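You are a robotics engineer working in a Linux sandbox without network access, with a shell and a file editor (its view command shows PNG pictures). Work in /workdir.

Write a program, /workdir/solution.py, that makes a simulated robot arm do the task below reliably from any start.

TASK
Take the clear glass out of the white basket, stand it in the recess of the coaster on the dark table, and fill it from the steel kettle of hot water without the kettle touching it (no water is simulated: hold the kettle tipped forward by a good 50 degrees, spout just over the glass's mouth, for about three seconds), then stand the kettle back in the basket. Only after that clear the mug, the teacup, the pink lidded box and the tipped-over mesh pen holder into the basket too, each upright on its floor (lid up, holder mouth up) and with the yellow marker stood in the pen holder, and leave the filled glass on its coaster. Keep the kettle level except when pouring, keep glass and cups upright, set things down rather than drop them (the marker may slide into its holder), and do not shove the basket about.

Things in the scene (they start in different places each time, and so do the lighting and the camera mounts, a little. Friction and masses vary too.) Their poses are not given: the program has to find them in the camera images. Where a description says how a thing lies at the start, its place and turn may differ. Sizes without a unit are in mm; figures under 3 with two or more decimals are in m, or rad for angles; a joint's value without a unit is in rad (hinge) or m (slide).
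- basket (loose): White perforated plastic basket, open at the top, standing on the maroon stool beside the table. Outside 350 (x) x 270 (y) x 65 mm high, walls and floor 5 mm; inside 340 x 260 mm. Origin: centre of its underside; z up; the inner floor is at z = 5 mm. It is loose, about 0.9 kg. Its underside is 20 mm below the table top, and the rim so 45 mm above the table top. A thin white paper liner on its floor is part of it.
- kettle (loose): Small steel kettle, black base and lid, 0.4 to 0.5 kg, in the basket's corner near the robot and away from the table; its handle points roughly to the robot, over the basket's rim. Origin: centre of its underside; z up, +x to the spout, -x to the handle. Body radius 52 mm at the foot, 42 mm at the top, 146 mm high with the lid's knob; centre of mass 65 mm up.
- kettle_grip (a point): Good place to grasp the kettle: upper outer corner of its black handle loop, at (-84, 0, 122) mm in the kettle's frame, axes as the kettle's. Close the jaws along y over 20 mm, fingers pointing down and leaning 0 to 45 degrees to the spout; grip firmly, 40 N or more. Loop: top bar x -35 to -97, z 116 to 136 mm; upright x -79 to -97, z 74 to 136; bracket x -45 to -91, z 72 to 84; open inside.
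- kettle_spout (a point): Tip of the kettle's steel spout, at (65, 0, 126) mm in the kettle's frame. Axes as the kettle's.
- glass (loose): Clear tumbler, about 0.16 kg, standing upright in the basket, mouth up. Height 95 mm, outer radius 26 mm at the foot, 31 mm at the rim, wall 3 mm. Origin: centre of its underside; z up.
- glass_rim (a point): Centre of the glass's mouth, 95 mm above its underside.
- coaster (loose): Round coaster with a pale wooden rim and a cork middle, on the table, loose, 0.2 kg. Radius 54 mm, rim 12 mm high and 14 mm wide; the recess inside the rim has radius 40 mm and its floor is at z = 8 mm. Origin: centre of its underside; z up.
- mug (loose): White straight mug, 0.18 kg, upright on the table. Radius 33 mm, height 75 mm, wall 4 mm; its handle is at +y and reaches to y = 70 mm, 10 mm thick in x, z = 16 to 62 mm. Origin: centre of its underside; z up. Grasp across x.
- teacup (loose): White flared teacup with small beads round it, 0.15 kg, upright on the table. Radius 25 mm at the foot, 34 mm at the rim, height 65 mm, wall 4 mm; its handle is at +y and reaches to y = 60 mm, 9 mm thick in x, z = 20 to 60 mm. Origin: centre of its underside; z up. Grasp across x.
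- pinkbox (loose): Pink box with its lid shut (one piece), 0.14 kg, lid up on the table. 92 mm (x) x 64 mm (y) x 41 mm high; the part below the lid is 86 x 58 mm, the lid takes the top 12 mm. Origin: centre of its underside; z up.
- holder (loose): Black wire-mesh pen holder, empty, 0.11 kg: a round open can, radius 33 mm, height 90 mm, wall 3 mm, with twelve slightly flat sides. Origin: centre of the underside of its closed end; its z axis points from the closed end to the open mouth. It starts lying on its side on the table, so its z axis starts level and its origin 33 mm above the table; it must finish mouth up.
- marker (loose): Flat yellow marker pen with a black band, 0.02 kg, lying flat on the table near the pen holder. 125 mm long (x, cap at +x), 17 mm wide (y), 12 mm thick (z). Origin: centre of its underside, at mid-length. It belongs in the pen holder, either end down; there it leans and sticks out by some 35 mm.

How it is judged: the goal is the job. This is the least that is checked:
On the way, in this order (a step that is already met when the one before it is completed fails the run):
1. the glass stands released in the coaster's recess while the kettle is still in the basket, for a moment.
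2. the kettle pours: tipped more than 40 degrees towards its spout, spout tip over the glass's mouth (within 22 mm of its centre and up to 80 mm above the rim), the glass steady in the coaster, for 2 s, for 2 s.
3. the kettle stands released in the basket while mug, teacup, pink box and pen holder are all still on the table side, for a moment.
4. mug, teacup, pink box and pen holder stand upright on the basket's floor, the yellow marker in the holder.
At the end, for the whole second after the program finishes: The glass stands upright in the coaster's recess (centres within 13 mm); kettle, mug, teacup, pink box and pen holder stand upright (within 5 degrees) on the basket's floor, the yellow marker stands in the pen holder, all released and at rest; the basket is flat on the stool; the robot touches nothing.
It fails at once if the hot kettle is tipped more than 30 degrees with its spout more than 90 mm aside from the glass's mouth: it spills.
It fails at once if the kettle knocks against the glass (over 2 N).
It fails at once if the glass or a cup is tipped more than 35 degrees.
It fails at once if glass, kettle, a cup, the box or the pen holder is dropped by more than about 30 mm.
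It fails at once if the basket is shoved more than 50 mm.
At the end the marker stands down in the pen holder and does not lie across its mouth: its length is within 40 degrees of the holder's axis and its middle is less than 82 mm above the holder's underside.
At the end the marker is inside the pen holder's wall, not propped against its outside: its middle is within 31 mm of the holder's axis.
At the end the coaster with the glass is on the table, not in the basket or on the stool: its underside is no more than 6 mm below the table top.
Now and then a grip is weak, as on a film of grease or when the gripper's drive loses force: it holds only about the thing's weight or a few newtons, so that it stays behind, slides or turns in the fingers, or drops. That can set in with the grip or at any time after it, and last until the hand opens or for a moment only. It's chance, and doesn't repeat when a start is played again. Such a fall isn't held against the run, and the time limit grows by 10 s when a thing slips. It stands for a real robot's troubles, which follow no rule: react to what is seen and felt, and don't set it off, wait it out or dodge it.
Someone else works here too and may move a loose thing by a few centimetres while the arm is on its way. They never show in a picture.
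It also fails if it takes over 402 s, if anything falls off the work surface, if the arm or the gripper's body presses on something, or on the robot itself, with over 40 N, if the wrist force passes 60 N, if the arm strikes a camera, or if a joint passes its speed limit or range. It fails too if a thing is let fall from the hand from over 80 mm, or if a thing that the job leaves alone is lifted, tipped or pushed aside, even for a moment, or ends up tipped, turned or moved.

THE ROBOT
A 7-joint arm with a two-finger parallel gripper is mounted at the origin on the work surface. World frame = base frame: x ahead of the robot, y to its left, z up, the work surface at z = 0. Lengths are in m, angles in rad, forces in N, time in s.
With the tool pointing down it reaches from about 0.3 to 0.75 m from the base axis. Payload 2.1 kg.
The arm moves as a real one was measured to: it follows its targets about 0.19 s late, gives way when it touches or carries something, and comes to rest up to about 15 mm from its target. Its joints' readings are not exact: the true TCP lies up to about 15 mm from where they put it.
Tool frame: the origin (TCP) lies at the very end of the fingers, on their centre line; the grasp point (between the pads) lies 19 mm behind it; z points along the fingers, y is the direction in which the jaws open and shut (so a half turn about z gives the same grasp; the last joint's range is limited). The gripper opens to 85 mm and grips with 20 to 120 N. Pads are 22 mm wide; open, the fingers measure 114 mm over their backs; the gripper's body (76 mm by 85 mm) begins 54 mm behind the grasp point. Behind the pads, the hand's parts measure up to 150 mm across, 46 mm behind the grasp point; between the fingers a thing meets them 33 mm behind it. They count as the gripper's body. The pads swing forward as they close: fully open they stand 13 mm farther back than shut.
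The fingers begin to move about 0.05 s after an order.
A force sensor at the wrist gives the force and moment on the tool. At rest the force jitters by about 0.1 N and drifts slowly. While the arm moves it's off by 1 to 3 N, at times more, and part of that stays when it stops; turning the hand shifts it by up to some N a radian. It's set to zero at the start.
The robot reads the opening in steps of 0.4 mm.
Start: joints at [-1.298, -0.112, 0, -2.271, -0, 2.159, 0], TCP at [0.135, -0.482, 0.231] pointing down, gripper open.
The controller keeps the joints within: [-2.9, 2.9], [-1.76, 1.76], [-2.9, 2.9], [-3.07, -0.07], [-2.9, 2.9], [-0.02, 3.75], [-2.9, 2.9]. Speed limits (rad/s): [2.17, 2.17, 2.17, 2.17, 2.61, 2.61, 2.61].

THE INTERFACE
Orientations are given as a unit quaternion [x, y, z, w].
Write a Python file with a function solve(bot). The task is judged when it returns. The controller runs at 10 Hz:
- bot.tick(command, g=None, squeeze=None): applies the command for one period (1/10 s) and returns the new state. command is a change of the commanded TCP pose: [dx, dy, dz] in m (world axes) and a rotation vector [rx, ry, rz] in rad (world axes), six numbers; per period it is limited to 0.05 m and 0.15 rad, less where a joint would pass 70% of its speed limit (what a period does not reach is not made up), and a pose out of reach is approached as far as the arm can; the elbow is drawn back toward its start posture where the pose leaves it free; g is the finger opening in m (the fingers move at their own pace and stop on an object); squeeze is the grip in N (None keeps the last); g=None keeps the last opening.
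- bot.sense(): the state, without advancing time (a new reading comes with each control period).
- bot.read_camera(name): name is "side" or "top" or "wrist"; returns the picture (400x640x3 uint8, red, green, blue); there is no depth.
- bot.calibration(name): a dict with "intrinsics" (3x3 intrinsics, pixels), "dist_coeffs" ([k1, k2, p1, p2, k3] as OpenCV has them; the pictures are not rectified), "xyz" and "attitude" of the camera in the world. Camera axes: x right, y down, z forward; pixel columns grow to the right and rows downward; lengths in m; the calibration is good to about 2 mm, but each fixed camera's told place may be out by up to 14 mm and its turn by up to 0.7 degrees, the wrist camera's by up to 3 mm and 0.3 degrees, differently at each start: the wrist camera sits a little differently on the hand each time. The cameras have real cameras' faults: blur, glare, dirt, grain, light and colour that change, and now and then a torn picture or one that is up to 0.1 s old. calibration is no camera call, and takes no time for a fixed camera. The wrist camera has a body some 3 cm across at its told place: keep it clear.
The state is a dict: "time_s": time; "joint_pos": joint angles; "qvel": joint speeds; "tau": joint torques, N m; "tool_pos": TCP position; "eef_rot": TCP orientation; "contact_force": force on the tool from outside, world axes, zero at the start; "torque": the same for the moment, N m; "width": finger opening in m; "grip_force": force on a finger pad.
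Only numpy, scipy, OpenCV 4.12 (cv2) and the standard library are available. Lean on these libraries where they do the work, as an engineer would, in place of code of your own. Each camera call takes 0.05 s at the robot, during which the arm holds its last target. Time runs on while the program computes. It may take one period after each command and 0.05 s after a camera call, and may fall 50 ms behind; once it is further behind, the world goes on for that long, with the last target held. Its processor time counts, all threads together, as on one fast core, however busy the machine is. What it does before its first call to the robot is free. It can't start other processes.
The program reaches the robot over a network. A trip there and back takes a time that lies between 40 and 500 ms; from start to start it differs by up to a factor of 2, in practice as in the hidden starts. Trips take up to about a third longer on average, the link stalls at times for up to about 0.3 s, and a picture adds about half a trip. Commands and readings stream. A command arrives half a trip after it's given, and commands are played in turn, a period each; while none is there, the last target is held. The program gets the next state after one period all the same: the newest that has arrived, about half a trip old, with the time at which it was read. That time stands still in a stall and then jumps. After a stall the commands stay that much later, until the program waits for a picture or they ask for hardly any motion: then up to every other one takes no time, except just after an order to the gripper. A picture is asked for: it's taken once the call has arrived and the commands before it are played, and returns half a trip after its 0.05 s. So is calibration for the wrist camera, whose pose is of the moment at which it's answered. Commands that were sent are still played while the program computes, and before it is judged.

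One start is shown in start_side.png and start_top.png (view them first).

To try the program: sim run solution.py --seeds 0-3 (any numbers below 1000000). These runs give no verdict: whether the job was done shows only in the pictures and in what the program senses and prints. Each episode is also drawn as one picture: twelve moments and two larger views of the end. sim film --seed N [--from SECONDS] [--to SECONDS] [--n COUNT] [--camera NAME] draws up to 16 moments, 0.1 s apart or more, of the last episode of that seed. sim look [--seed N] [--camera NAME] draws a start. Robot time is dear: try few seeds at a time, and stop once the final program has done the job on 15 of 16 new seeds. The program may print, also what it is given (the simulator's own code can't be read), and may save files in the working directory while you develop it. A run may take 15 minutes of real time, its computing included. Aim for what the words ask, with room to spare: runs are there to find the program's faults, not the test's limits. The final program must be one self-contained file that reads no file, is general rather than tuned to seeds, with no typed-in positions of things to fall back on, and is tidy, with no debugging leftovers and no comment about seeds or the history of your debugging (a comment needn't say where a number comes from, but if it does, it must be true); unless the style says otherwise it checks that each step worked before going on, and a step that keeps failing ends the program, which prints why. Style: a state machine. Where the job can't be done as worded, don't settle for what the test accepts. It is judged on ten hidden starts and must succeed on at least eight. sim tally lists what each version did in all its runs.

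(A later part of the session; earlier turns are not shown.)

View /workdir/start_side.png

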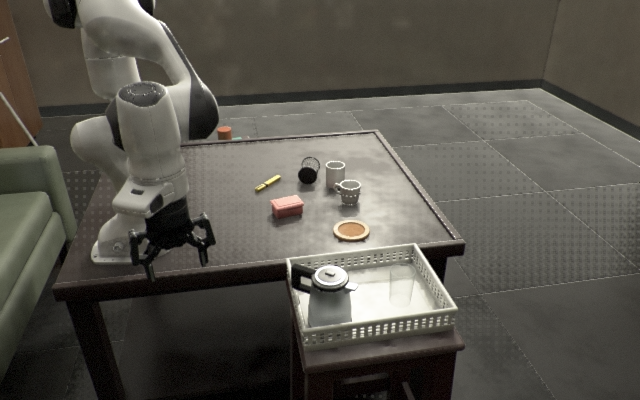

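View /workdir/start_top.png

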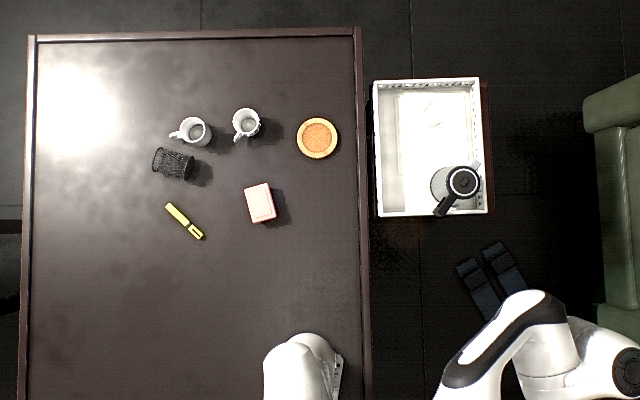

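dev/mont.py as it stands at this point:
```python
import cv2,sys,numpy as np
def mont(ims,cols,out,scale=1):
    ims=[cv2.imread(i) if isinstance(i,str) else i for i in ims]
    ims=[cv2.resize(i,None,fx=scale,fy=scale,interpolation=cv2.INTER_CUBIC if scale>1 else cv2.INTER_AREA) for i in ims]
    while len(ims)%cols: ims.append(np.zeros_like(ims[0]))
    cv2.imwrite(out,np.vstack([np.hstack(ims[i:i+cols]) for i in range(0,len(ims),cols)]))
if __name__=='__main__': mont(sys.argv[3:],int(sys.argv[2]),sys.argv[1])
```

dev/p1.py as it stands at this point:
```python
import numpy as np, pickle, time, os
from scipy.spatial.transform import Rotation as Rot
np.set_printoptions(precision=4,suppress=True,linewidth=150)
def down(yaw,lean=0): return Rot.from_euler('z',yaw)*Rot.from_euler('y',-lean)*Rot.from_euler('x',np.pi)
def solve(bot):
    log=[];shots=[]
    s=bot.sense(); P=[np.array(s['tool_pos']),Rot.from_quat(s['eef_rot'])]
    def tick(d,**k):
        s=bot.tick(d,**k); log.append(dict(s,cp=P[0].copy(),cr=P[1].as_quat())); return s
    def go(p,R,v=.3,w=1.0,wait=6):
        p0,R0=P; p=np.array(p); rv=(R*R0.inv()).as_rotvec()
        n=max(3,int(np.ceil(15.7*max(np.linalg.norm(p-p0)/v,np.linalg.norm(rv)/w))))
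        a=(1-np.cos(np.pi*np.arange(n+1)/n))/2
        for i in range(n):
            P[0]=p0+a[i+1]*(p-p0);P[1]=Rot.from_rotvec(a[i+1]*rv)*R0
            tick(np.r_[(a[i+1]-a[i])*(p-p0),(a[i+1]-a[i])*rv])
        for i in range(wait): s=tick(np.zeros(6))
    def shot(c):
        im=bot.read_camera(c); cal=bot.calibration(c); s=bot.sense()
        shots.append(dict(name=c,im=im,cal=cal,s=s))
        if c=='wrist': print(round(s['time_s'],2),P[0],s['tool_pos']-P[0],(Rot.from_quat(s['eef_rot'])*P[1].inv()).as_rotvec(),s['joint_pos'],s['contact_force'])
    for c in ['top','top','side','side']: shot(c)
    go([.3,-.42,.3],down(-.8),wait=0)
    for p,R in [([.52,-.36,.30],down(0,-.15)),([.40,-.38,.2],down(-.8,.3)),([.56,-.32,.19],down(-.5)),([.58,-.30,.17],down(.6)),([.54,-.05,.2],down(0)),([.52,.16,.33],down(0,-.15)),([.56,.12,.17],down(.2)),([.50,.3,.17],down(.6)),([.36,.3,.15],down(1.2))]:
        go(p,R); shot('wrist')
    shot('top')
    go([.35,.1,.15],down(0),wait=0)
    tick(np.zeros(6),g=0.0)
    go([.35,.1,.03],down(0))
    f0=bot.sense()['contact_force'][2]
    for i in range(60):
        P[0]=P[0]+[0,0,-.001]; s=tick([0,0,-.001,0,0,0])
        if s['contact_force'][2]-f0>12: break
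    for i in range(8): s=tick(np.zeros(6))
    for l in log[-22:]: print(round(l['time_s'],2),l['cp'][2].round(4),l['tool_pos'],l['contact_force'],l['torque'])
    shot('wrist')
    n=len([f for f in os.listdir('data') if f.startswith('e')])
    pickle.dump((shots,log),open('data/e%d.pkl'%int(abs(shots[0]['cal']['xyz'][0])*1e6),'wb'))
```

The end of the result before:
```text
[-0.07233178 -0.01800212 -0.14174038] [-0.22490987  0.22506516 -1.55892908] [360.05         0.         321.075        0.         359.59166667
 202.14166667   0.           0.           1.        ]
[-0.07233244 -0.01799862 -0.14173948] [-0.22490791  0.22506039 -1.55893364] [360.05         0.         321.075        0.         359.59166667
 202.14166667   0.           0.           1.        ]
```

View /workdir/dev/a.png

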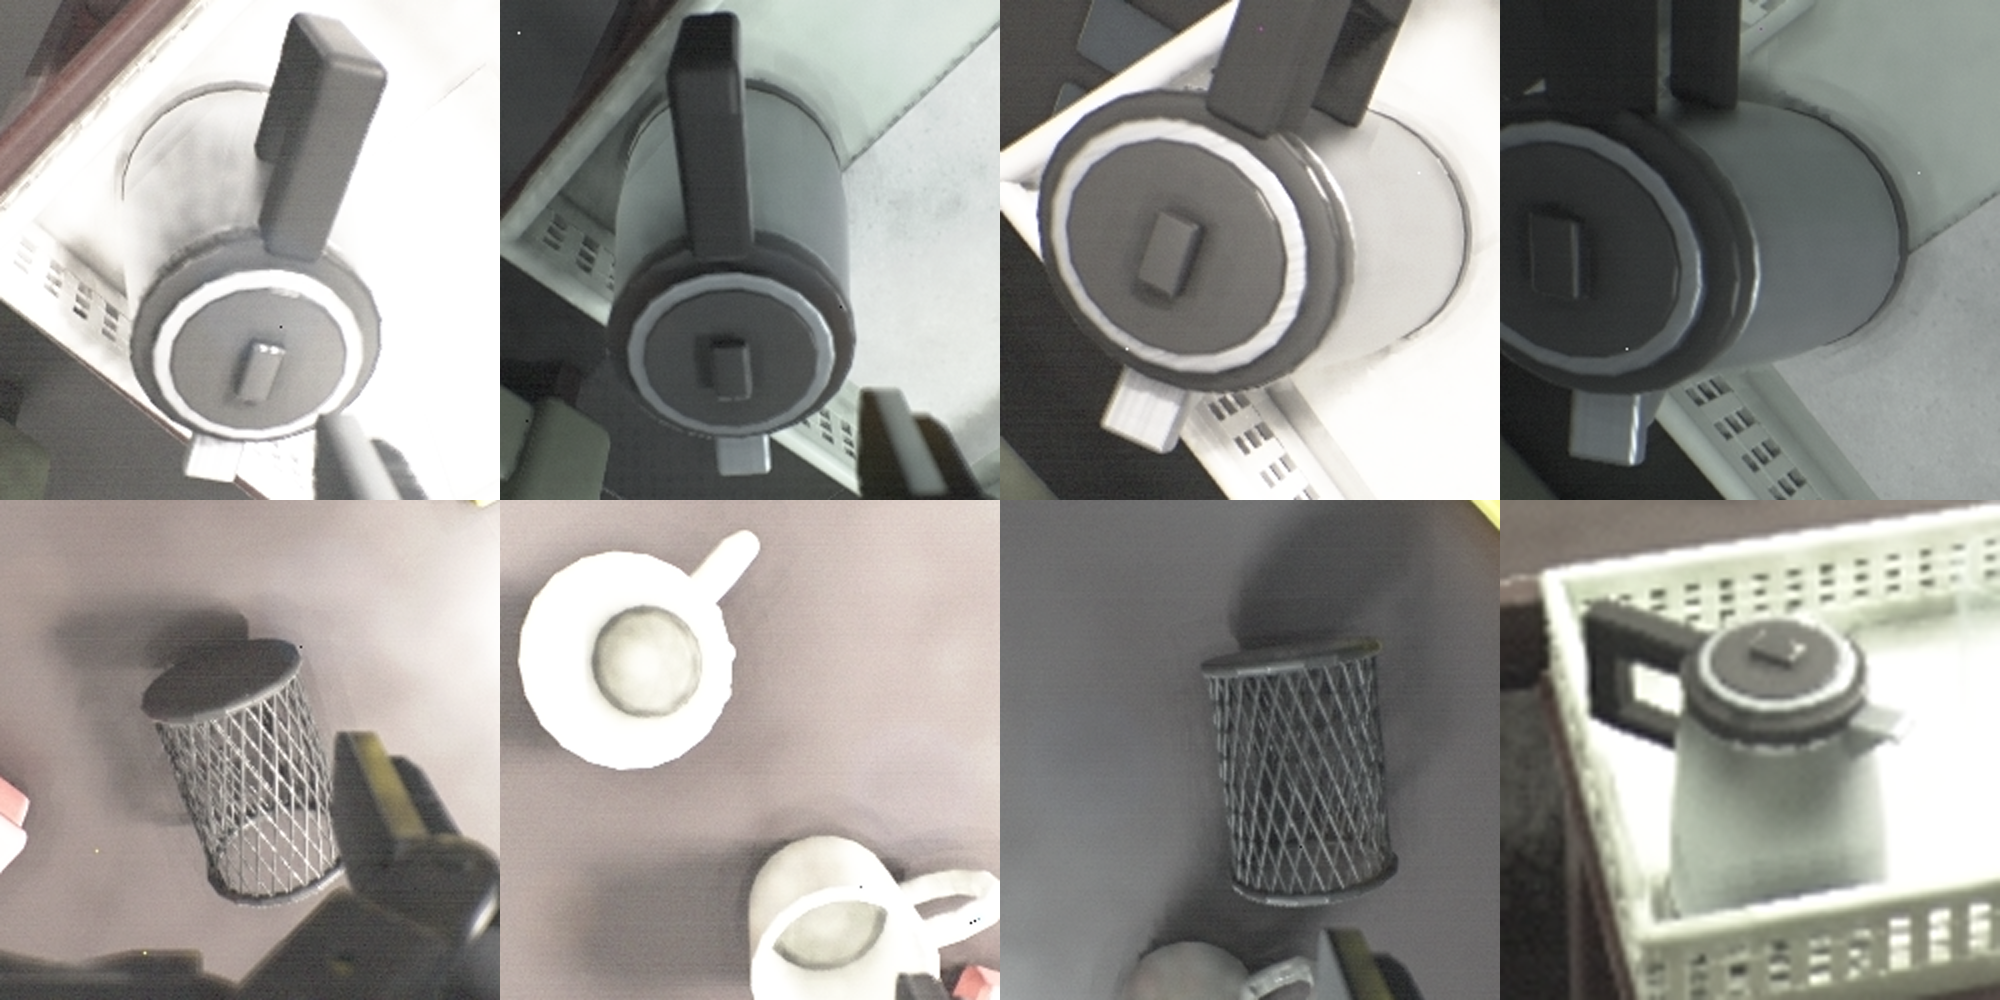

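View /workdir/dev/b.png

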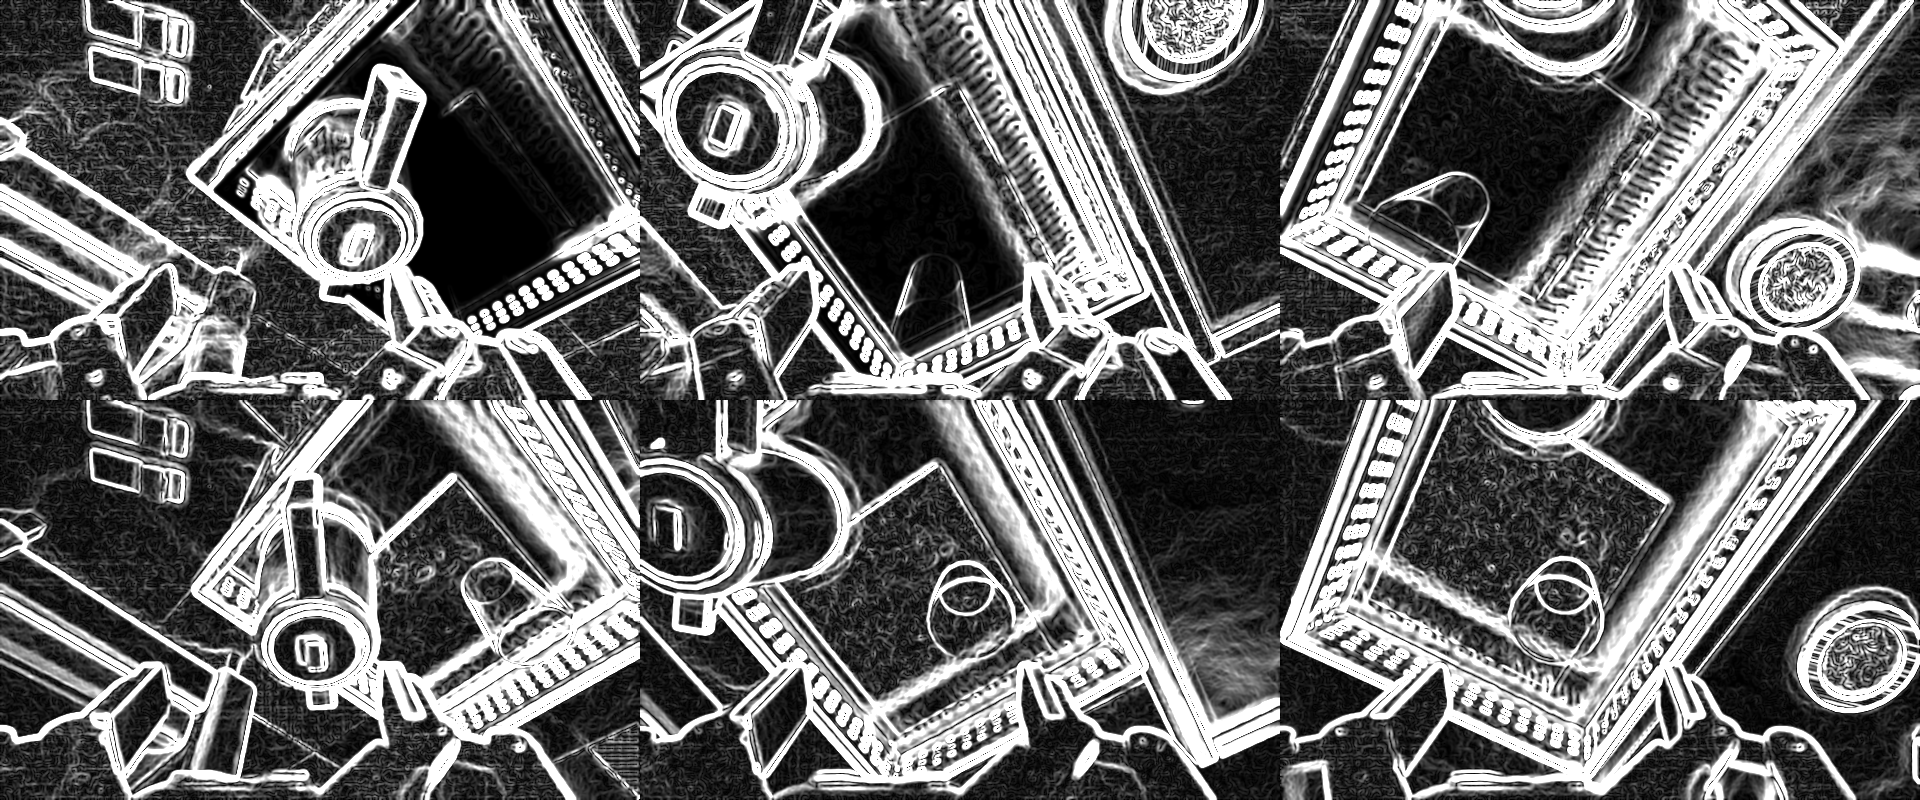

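```bash
cd /workdir; cat > dev/v.py <<'E'
import pickle,sys,cv2,numpy as np
from scipy.spatial.transform import Rotation as Rot
sys.path.insert(0,'dev')
from mont import mont
A=pickle.load(open('data/e343739.pkl','rb'))[0];B=pickle.load(open('data/e316338.pkl','rb'))[0]
out=[]
for sh in A,B:
    w=[s for s in sh if s['name']=='wrist'][6]; c=w['cal'];R=Rot.from_quat(w['s']['eef_rot'])
    im=cv2.undistort(w['im'][...,::-1].copy(),c['intrinsics'],c['dist_coeffs'])
    im=(255*(im/255.)**.6).astype(np.uint8)
    im=cv2.resize(im,None,fx=3,fy=3,interpolation=cv2.INTER_CUBIC)
    def pr(p):
        q=Rot.from_quat(c['attitude']).inv().apply(R.apply(p)+w['s']['tool_pos']-c['xyz']);u=c['intrinsics']@q;return tuple(np.round(u[:2]/u[2]*3+1).astype(int))
    for y in(-.04275,.04275):
        pts=[(-.011,y,-.013),(.011,y,-.013),(.011,y,-.0505),(-.011,y,-.0505)]
        for i in range(4): cv2.line(im,pr(pts[i]),pr(pts[i-1]),(0,0,255),1)
    cv2.circle(im,pr((0,0,-.019)),4,(0,255,0),-1)
    out.append(im[720:])
mont(out,1,'dev/a.png')
# kinematics
def fk(q):
    a=[0,0,0,.0825,-.0825,0,.088];d=[.333,0,.316,0,.384,0,0];al=np.array([0,-1,1,1,-1,1,1])*np.pi/2
    T=np.eye(4)
    for i in range(7):
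        c,s,ca,sa=np.cos(q[i]),np.sin(q[i]),np.cos(al[i]),np.sin(al[i])
        T=T@np.array([[c,-s,0,a[i]],[s*ca,c*ca,-sa,-d[i]*sa],[s*sa,c*sa,ca,d[i]*ca],[0,0,0,1]])
    return T
for w in A[4:9]:
    T=fk(w['s']['joint_pos']);print(T[:3,:3].T@(w['s']['tool_pos']-T[:3,3]),(Rot.from_matrix(T[:3,:3]).inv()*Rot.from_quat(w['s']['eef_rot'])).as_rotvec())
E
python3 dev/v.py; for s in 6 7 8 9 10 11 12 13 14 15 16 17; do sim look --seed $s --camera top; done >/dev/null; python3 -c "
import sys;sys.path.insert(0,'dev')
from mont import *
mont([cv2.imread(f'pics/look_{i}.png')[20:300,80:530] for i in range(19,31)],4,'dev/b.png')"; ls pics
```

View /workdir/dev/a.png

```text
[ 2.74521852e-16 -2.97216330e-16  2.80400000e-01] [1.38214093e-15 1.09874403e-15 1.54281969e-16]
[-7.33697052e-17 -6.78865783e-16  2.80400000e-01] [ 1.77635684e-15 -8.32667268e-17  2.53269627e-16]
[ 1.37285159e-16 -5.43085307e-16  2.80400000e-01] [1.73016983e-15 9.54640013e-17 2.32959471e-16]
[ 4.21491951e-16 -1.37655082e-16  2.80400000e-01] [6.77409517e-16 1.59637928e-15 4.36775927e-16]
[ 2.08140975e-16 -6.18132966e-16  2.80400000e-01] [ 1.74225868e-15  3.44505240e-16 -2.01661604e-17]
film_1_0.png
film_3_0.png
film_3_1.png
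look_1.png
look_10.png
look_11.png
look_12.png
look_13.png
look_14.png
look_15.png
look_16.png
look_17.png
look_18.png
look_19.png
look_2.png
look_20.png
look_21.png
look_22.png
look_23.png
look_24.png
look_25.png
look_26.png
look_27.png
look_28.png
look_29.png
look_3.png
look_30.png
look_4.png
look_5.png
look_6.png
look_7.png
look_8.png
look_9.png
```

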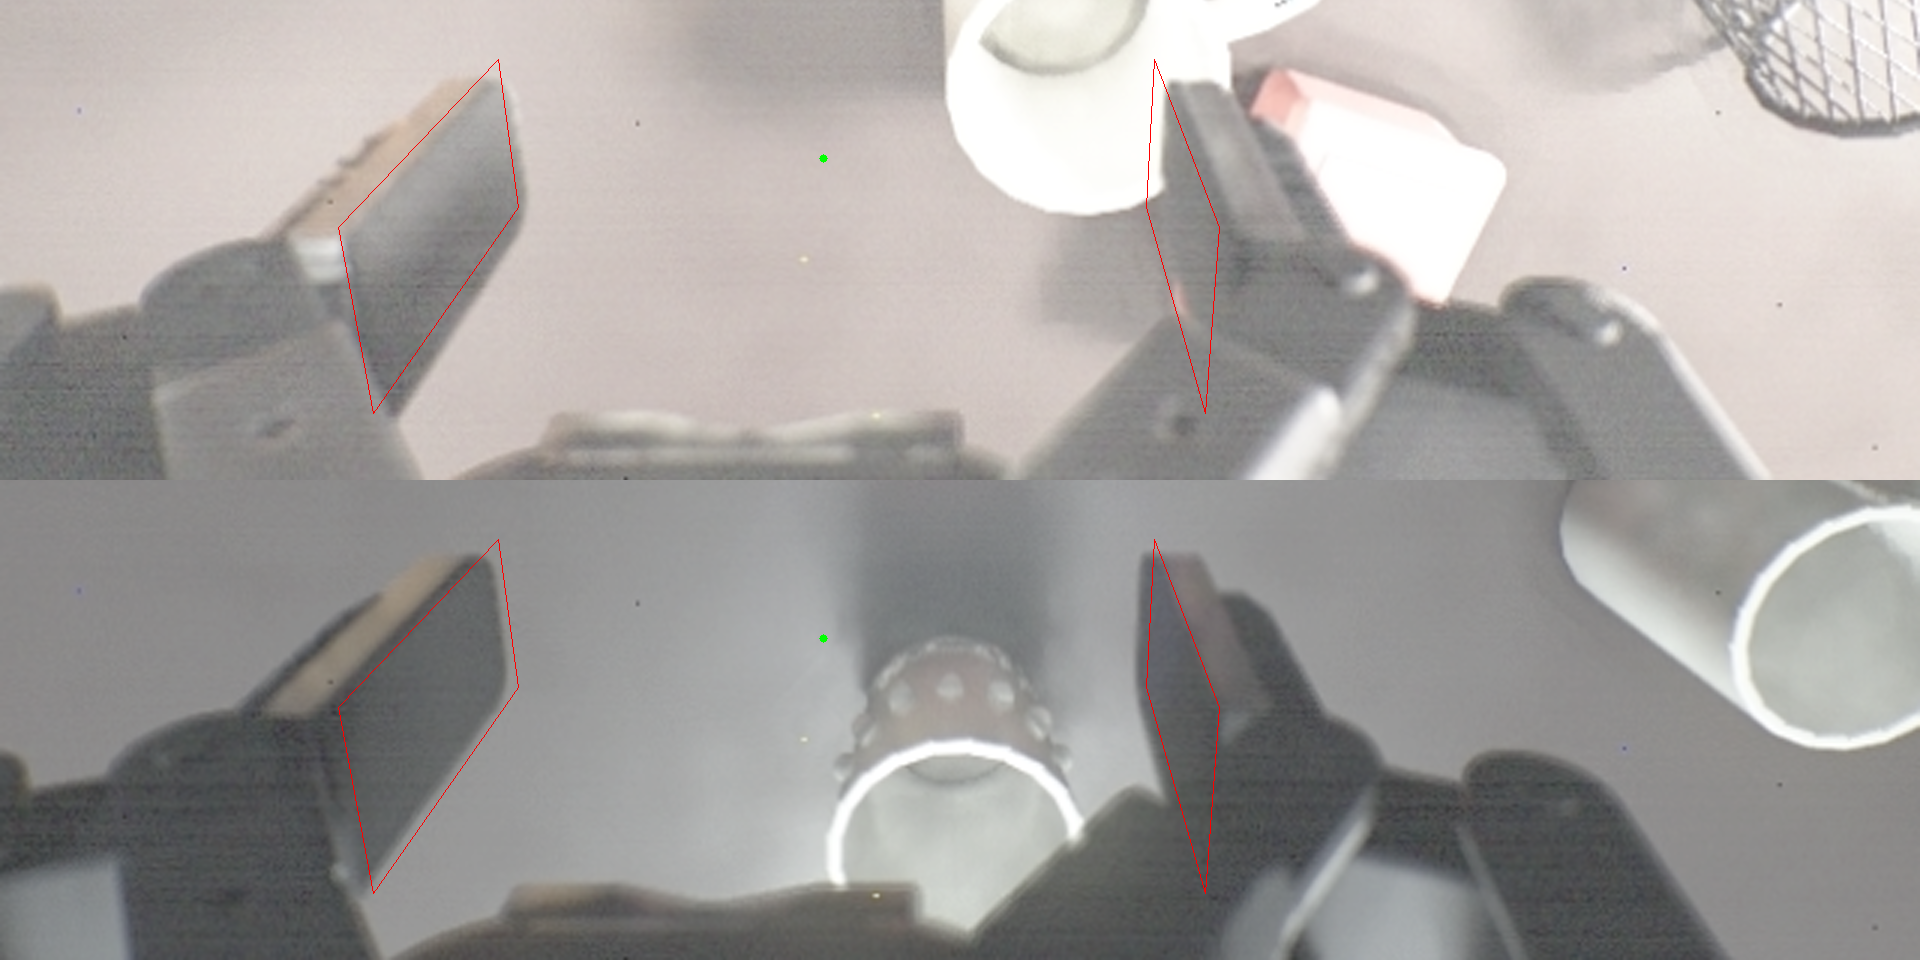

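View /workdir/dev/b.png

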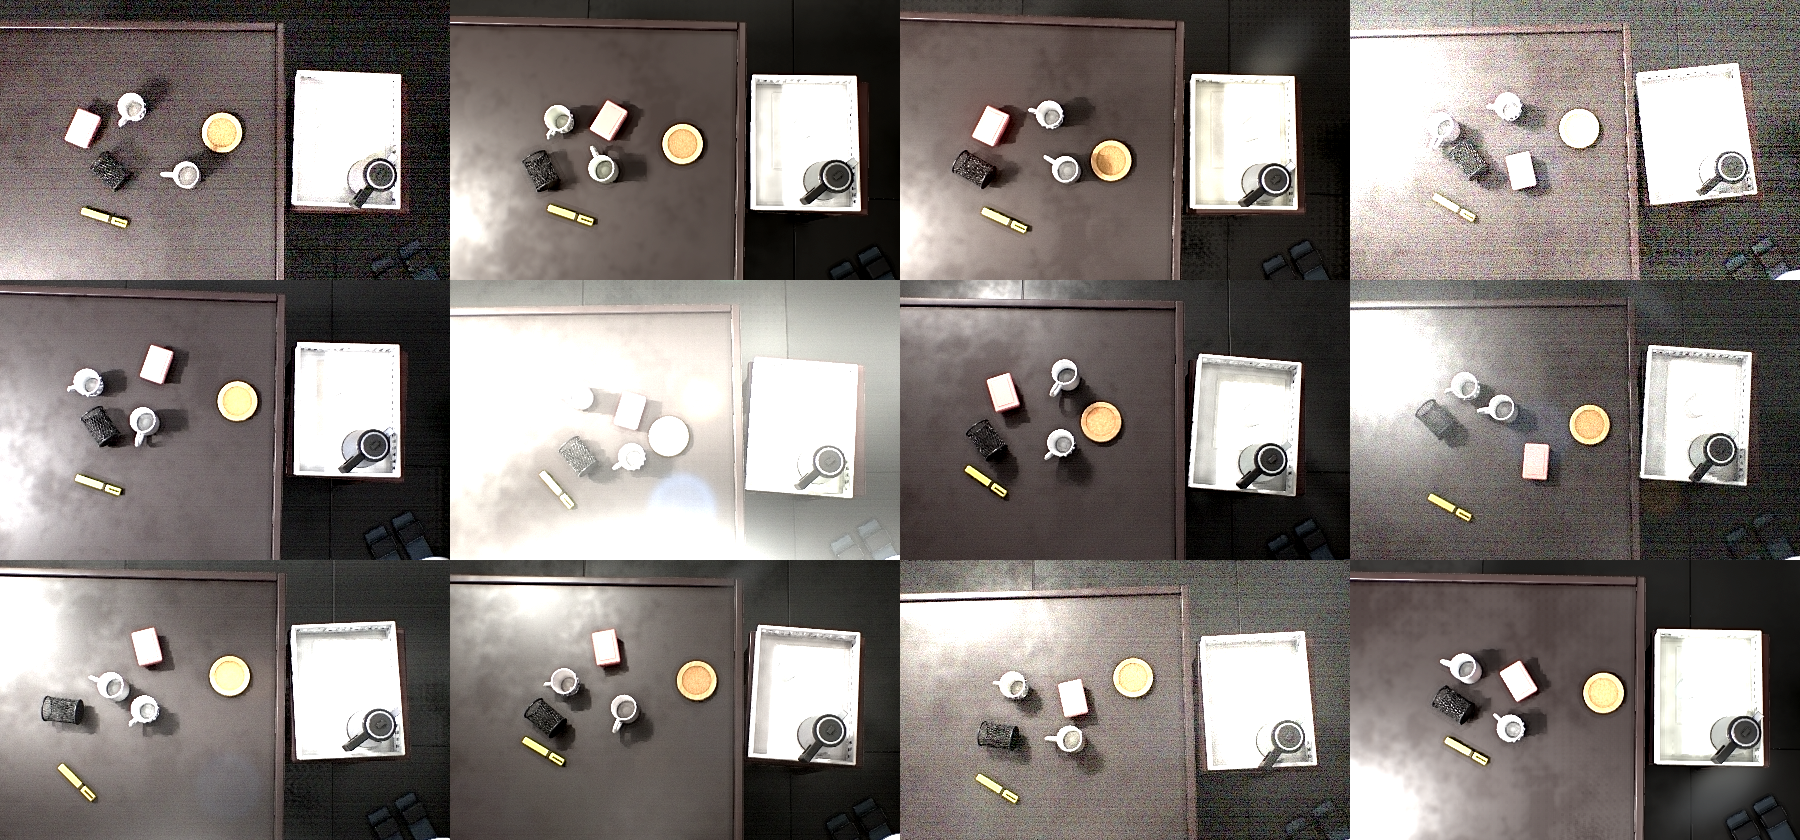

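```bash
cd /workdir; python3 - <<'E'
s=open('dev/p1.py').read()
a=s.index("    for c in ['top','top'");b=s.index("    n=len(")
s=s[:a]+'''    for c in ['top','side']: shot(c)
    go([.3,-.42,.3],down(-.8),wait=0)
    for p,R in [([.53,-.34,.29],down(0,-.15)),([.59,-.34,.17],down(0,-.15)),([.62,-.34,.13],down(0,-.28)),([.60,-.26,.13],down(-1.2,0)),([.57,0.02,.30],down(0,-.2)),([.55,.28,.30],down(0,-.2)),([.47,.24,.17],down(1.0))]:
        go(p,R,wait=4); shot('wrist')
'''+s[b:]
s=s.replace("if c=='wrist': print","if 0: print").replace("data/e%d","data/f%d")
open('dev/p2.py','w').write(s)
E
time sim run dev/p2.py --seeds 2,3,4,5,9,11; ls -tr data;  cat > dev/v.py <<'E'
import pickle,sys,cv2,glob
sys.path.insert(0,'dev')
from mont import mont
a=[];b=[]
for f in sorted(glob.glob('data/f*')):
    w=[s['im'][...,::-1].copy() for s in pickle.load(open(f,'rb'))[0] if s['name']=='wrist']
    a+=w[:4];b+=w[4:]
mont(a,4,'dev/a.png',.75);mont(b,3,'dev/b.png',.75)
E
python3 dev/v.py
```

View /workdir/dev/a.png

View /workdir/dev/b.png

```text
seed 2: ran (21.99 s)
  peaks (forces smoothed over 0.04 s; joint_speed as a share of its limit): {'wrist_N': 1.53, 'joint_speed': 0.43}
seed 3: ran (22.27 s)
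  peaks (forces smoothed over 0.04 s; joint_speed as a share of its limit): {'wrist_N': 1.45, 'joint_speed': 0.4}; upsets: ['coaster was moved 25 mm at 10.8 s']
seed 4: ran (19.55 s)
  peaks (forces smoothed over 0.04 s; joint_speed as a share of its limit): {'wrist_N': 1.49, 'joint_speed': 0.44}
seed 5: ran (19.89 s)
  peaks (forces smoothed over 0.04 s; joint_speed as a share of its limit): {'wrist_N': 1.45, 'joint_speed': 0.43}
seed 9: ran (22.62 s)
  peaks (forces smoothed over 0.04 s; joint_speed as a share of its limit): {'wrist_N': 1.47, 'joint_speed': 0.37}
seed 11: ran (23.73 s)
  peaks (forces smoothed over 0.04 s; joint_speed as a share of its limit): {'wrist_N': 1.46, 'joint_speed': 0.42}
seed 2 drawn, picture: /workdir/pics/film_9_2.png
seed 3 drawn, picture: /workdir/pics/film_9_3.png
seed 4 drawn, picture: /workdir/pics/film_9_4.png
seed 5 drawn, picture: /workdir/pics/film_9_5.png
seed 9 drawn, picture: /workdir/pics/film_9_9.png
seed 11 drawn, picture: /workdir/pics/film_9_11.png
6 run
e343739.pkl
e316338.pkl
f319035.pkl
f330445.pkl
f346880.pkl
f334781.pkl
f335923.pkl
f323091.pkl

real	3m3.284s
user	0m0.090s
sys	0m0.019s
```

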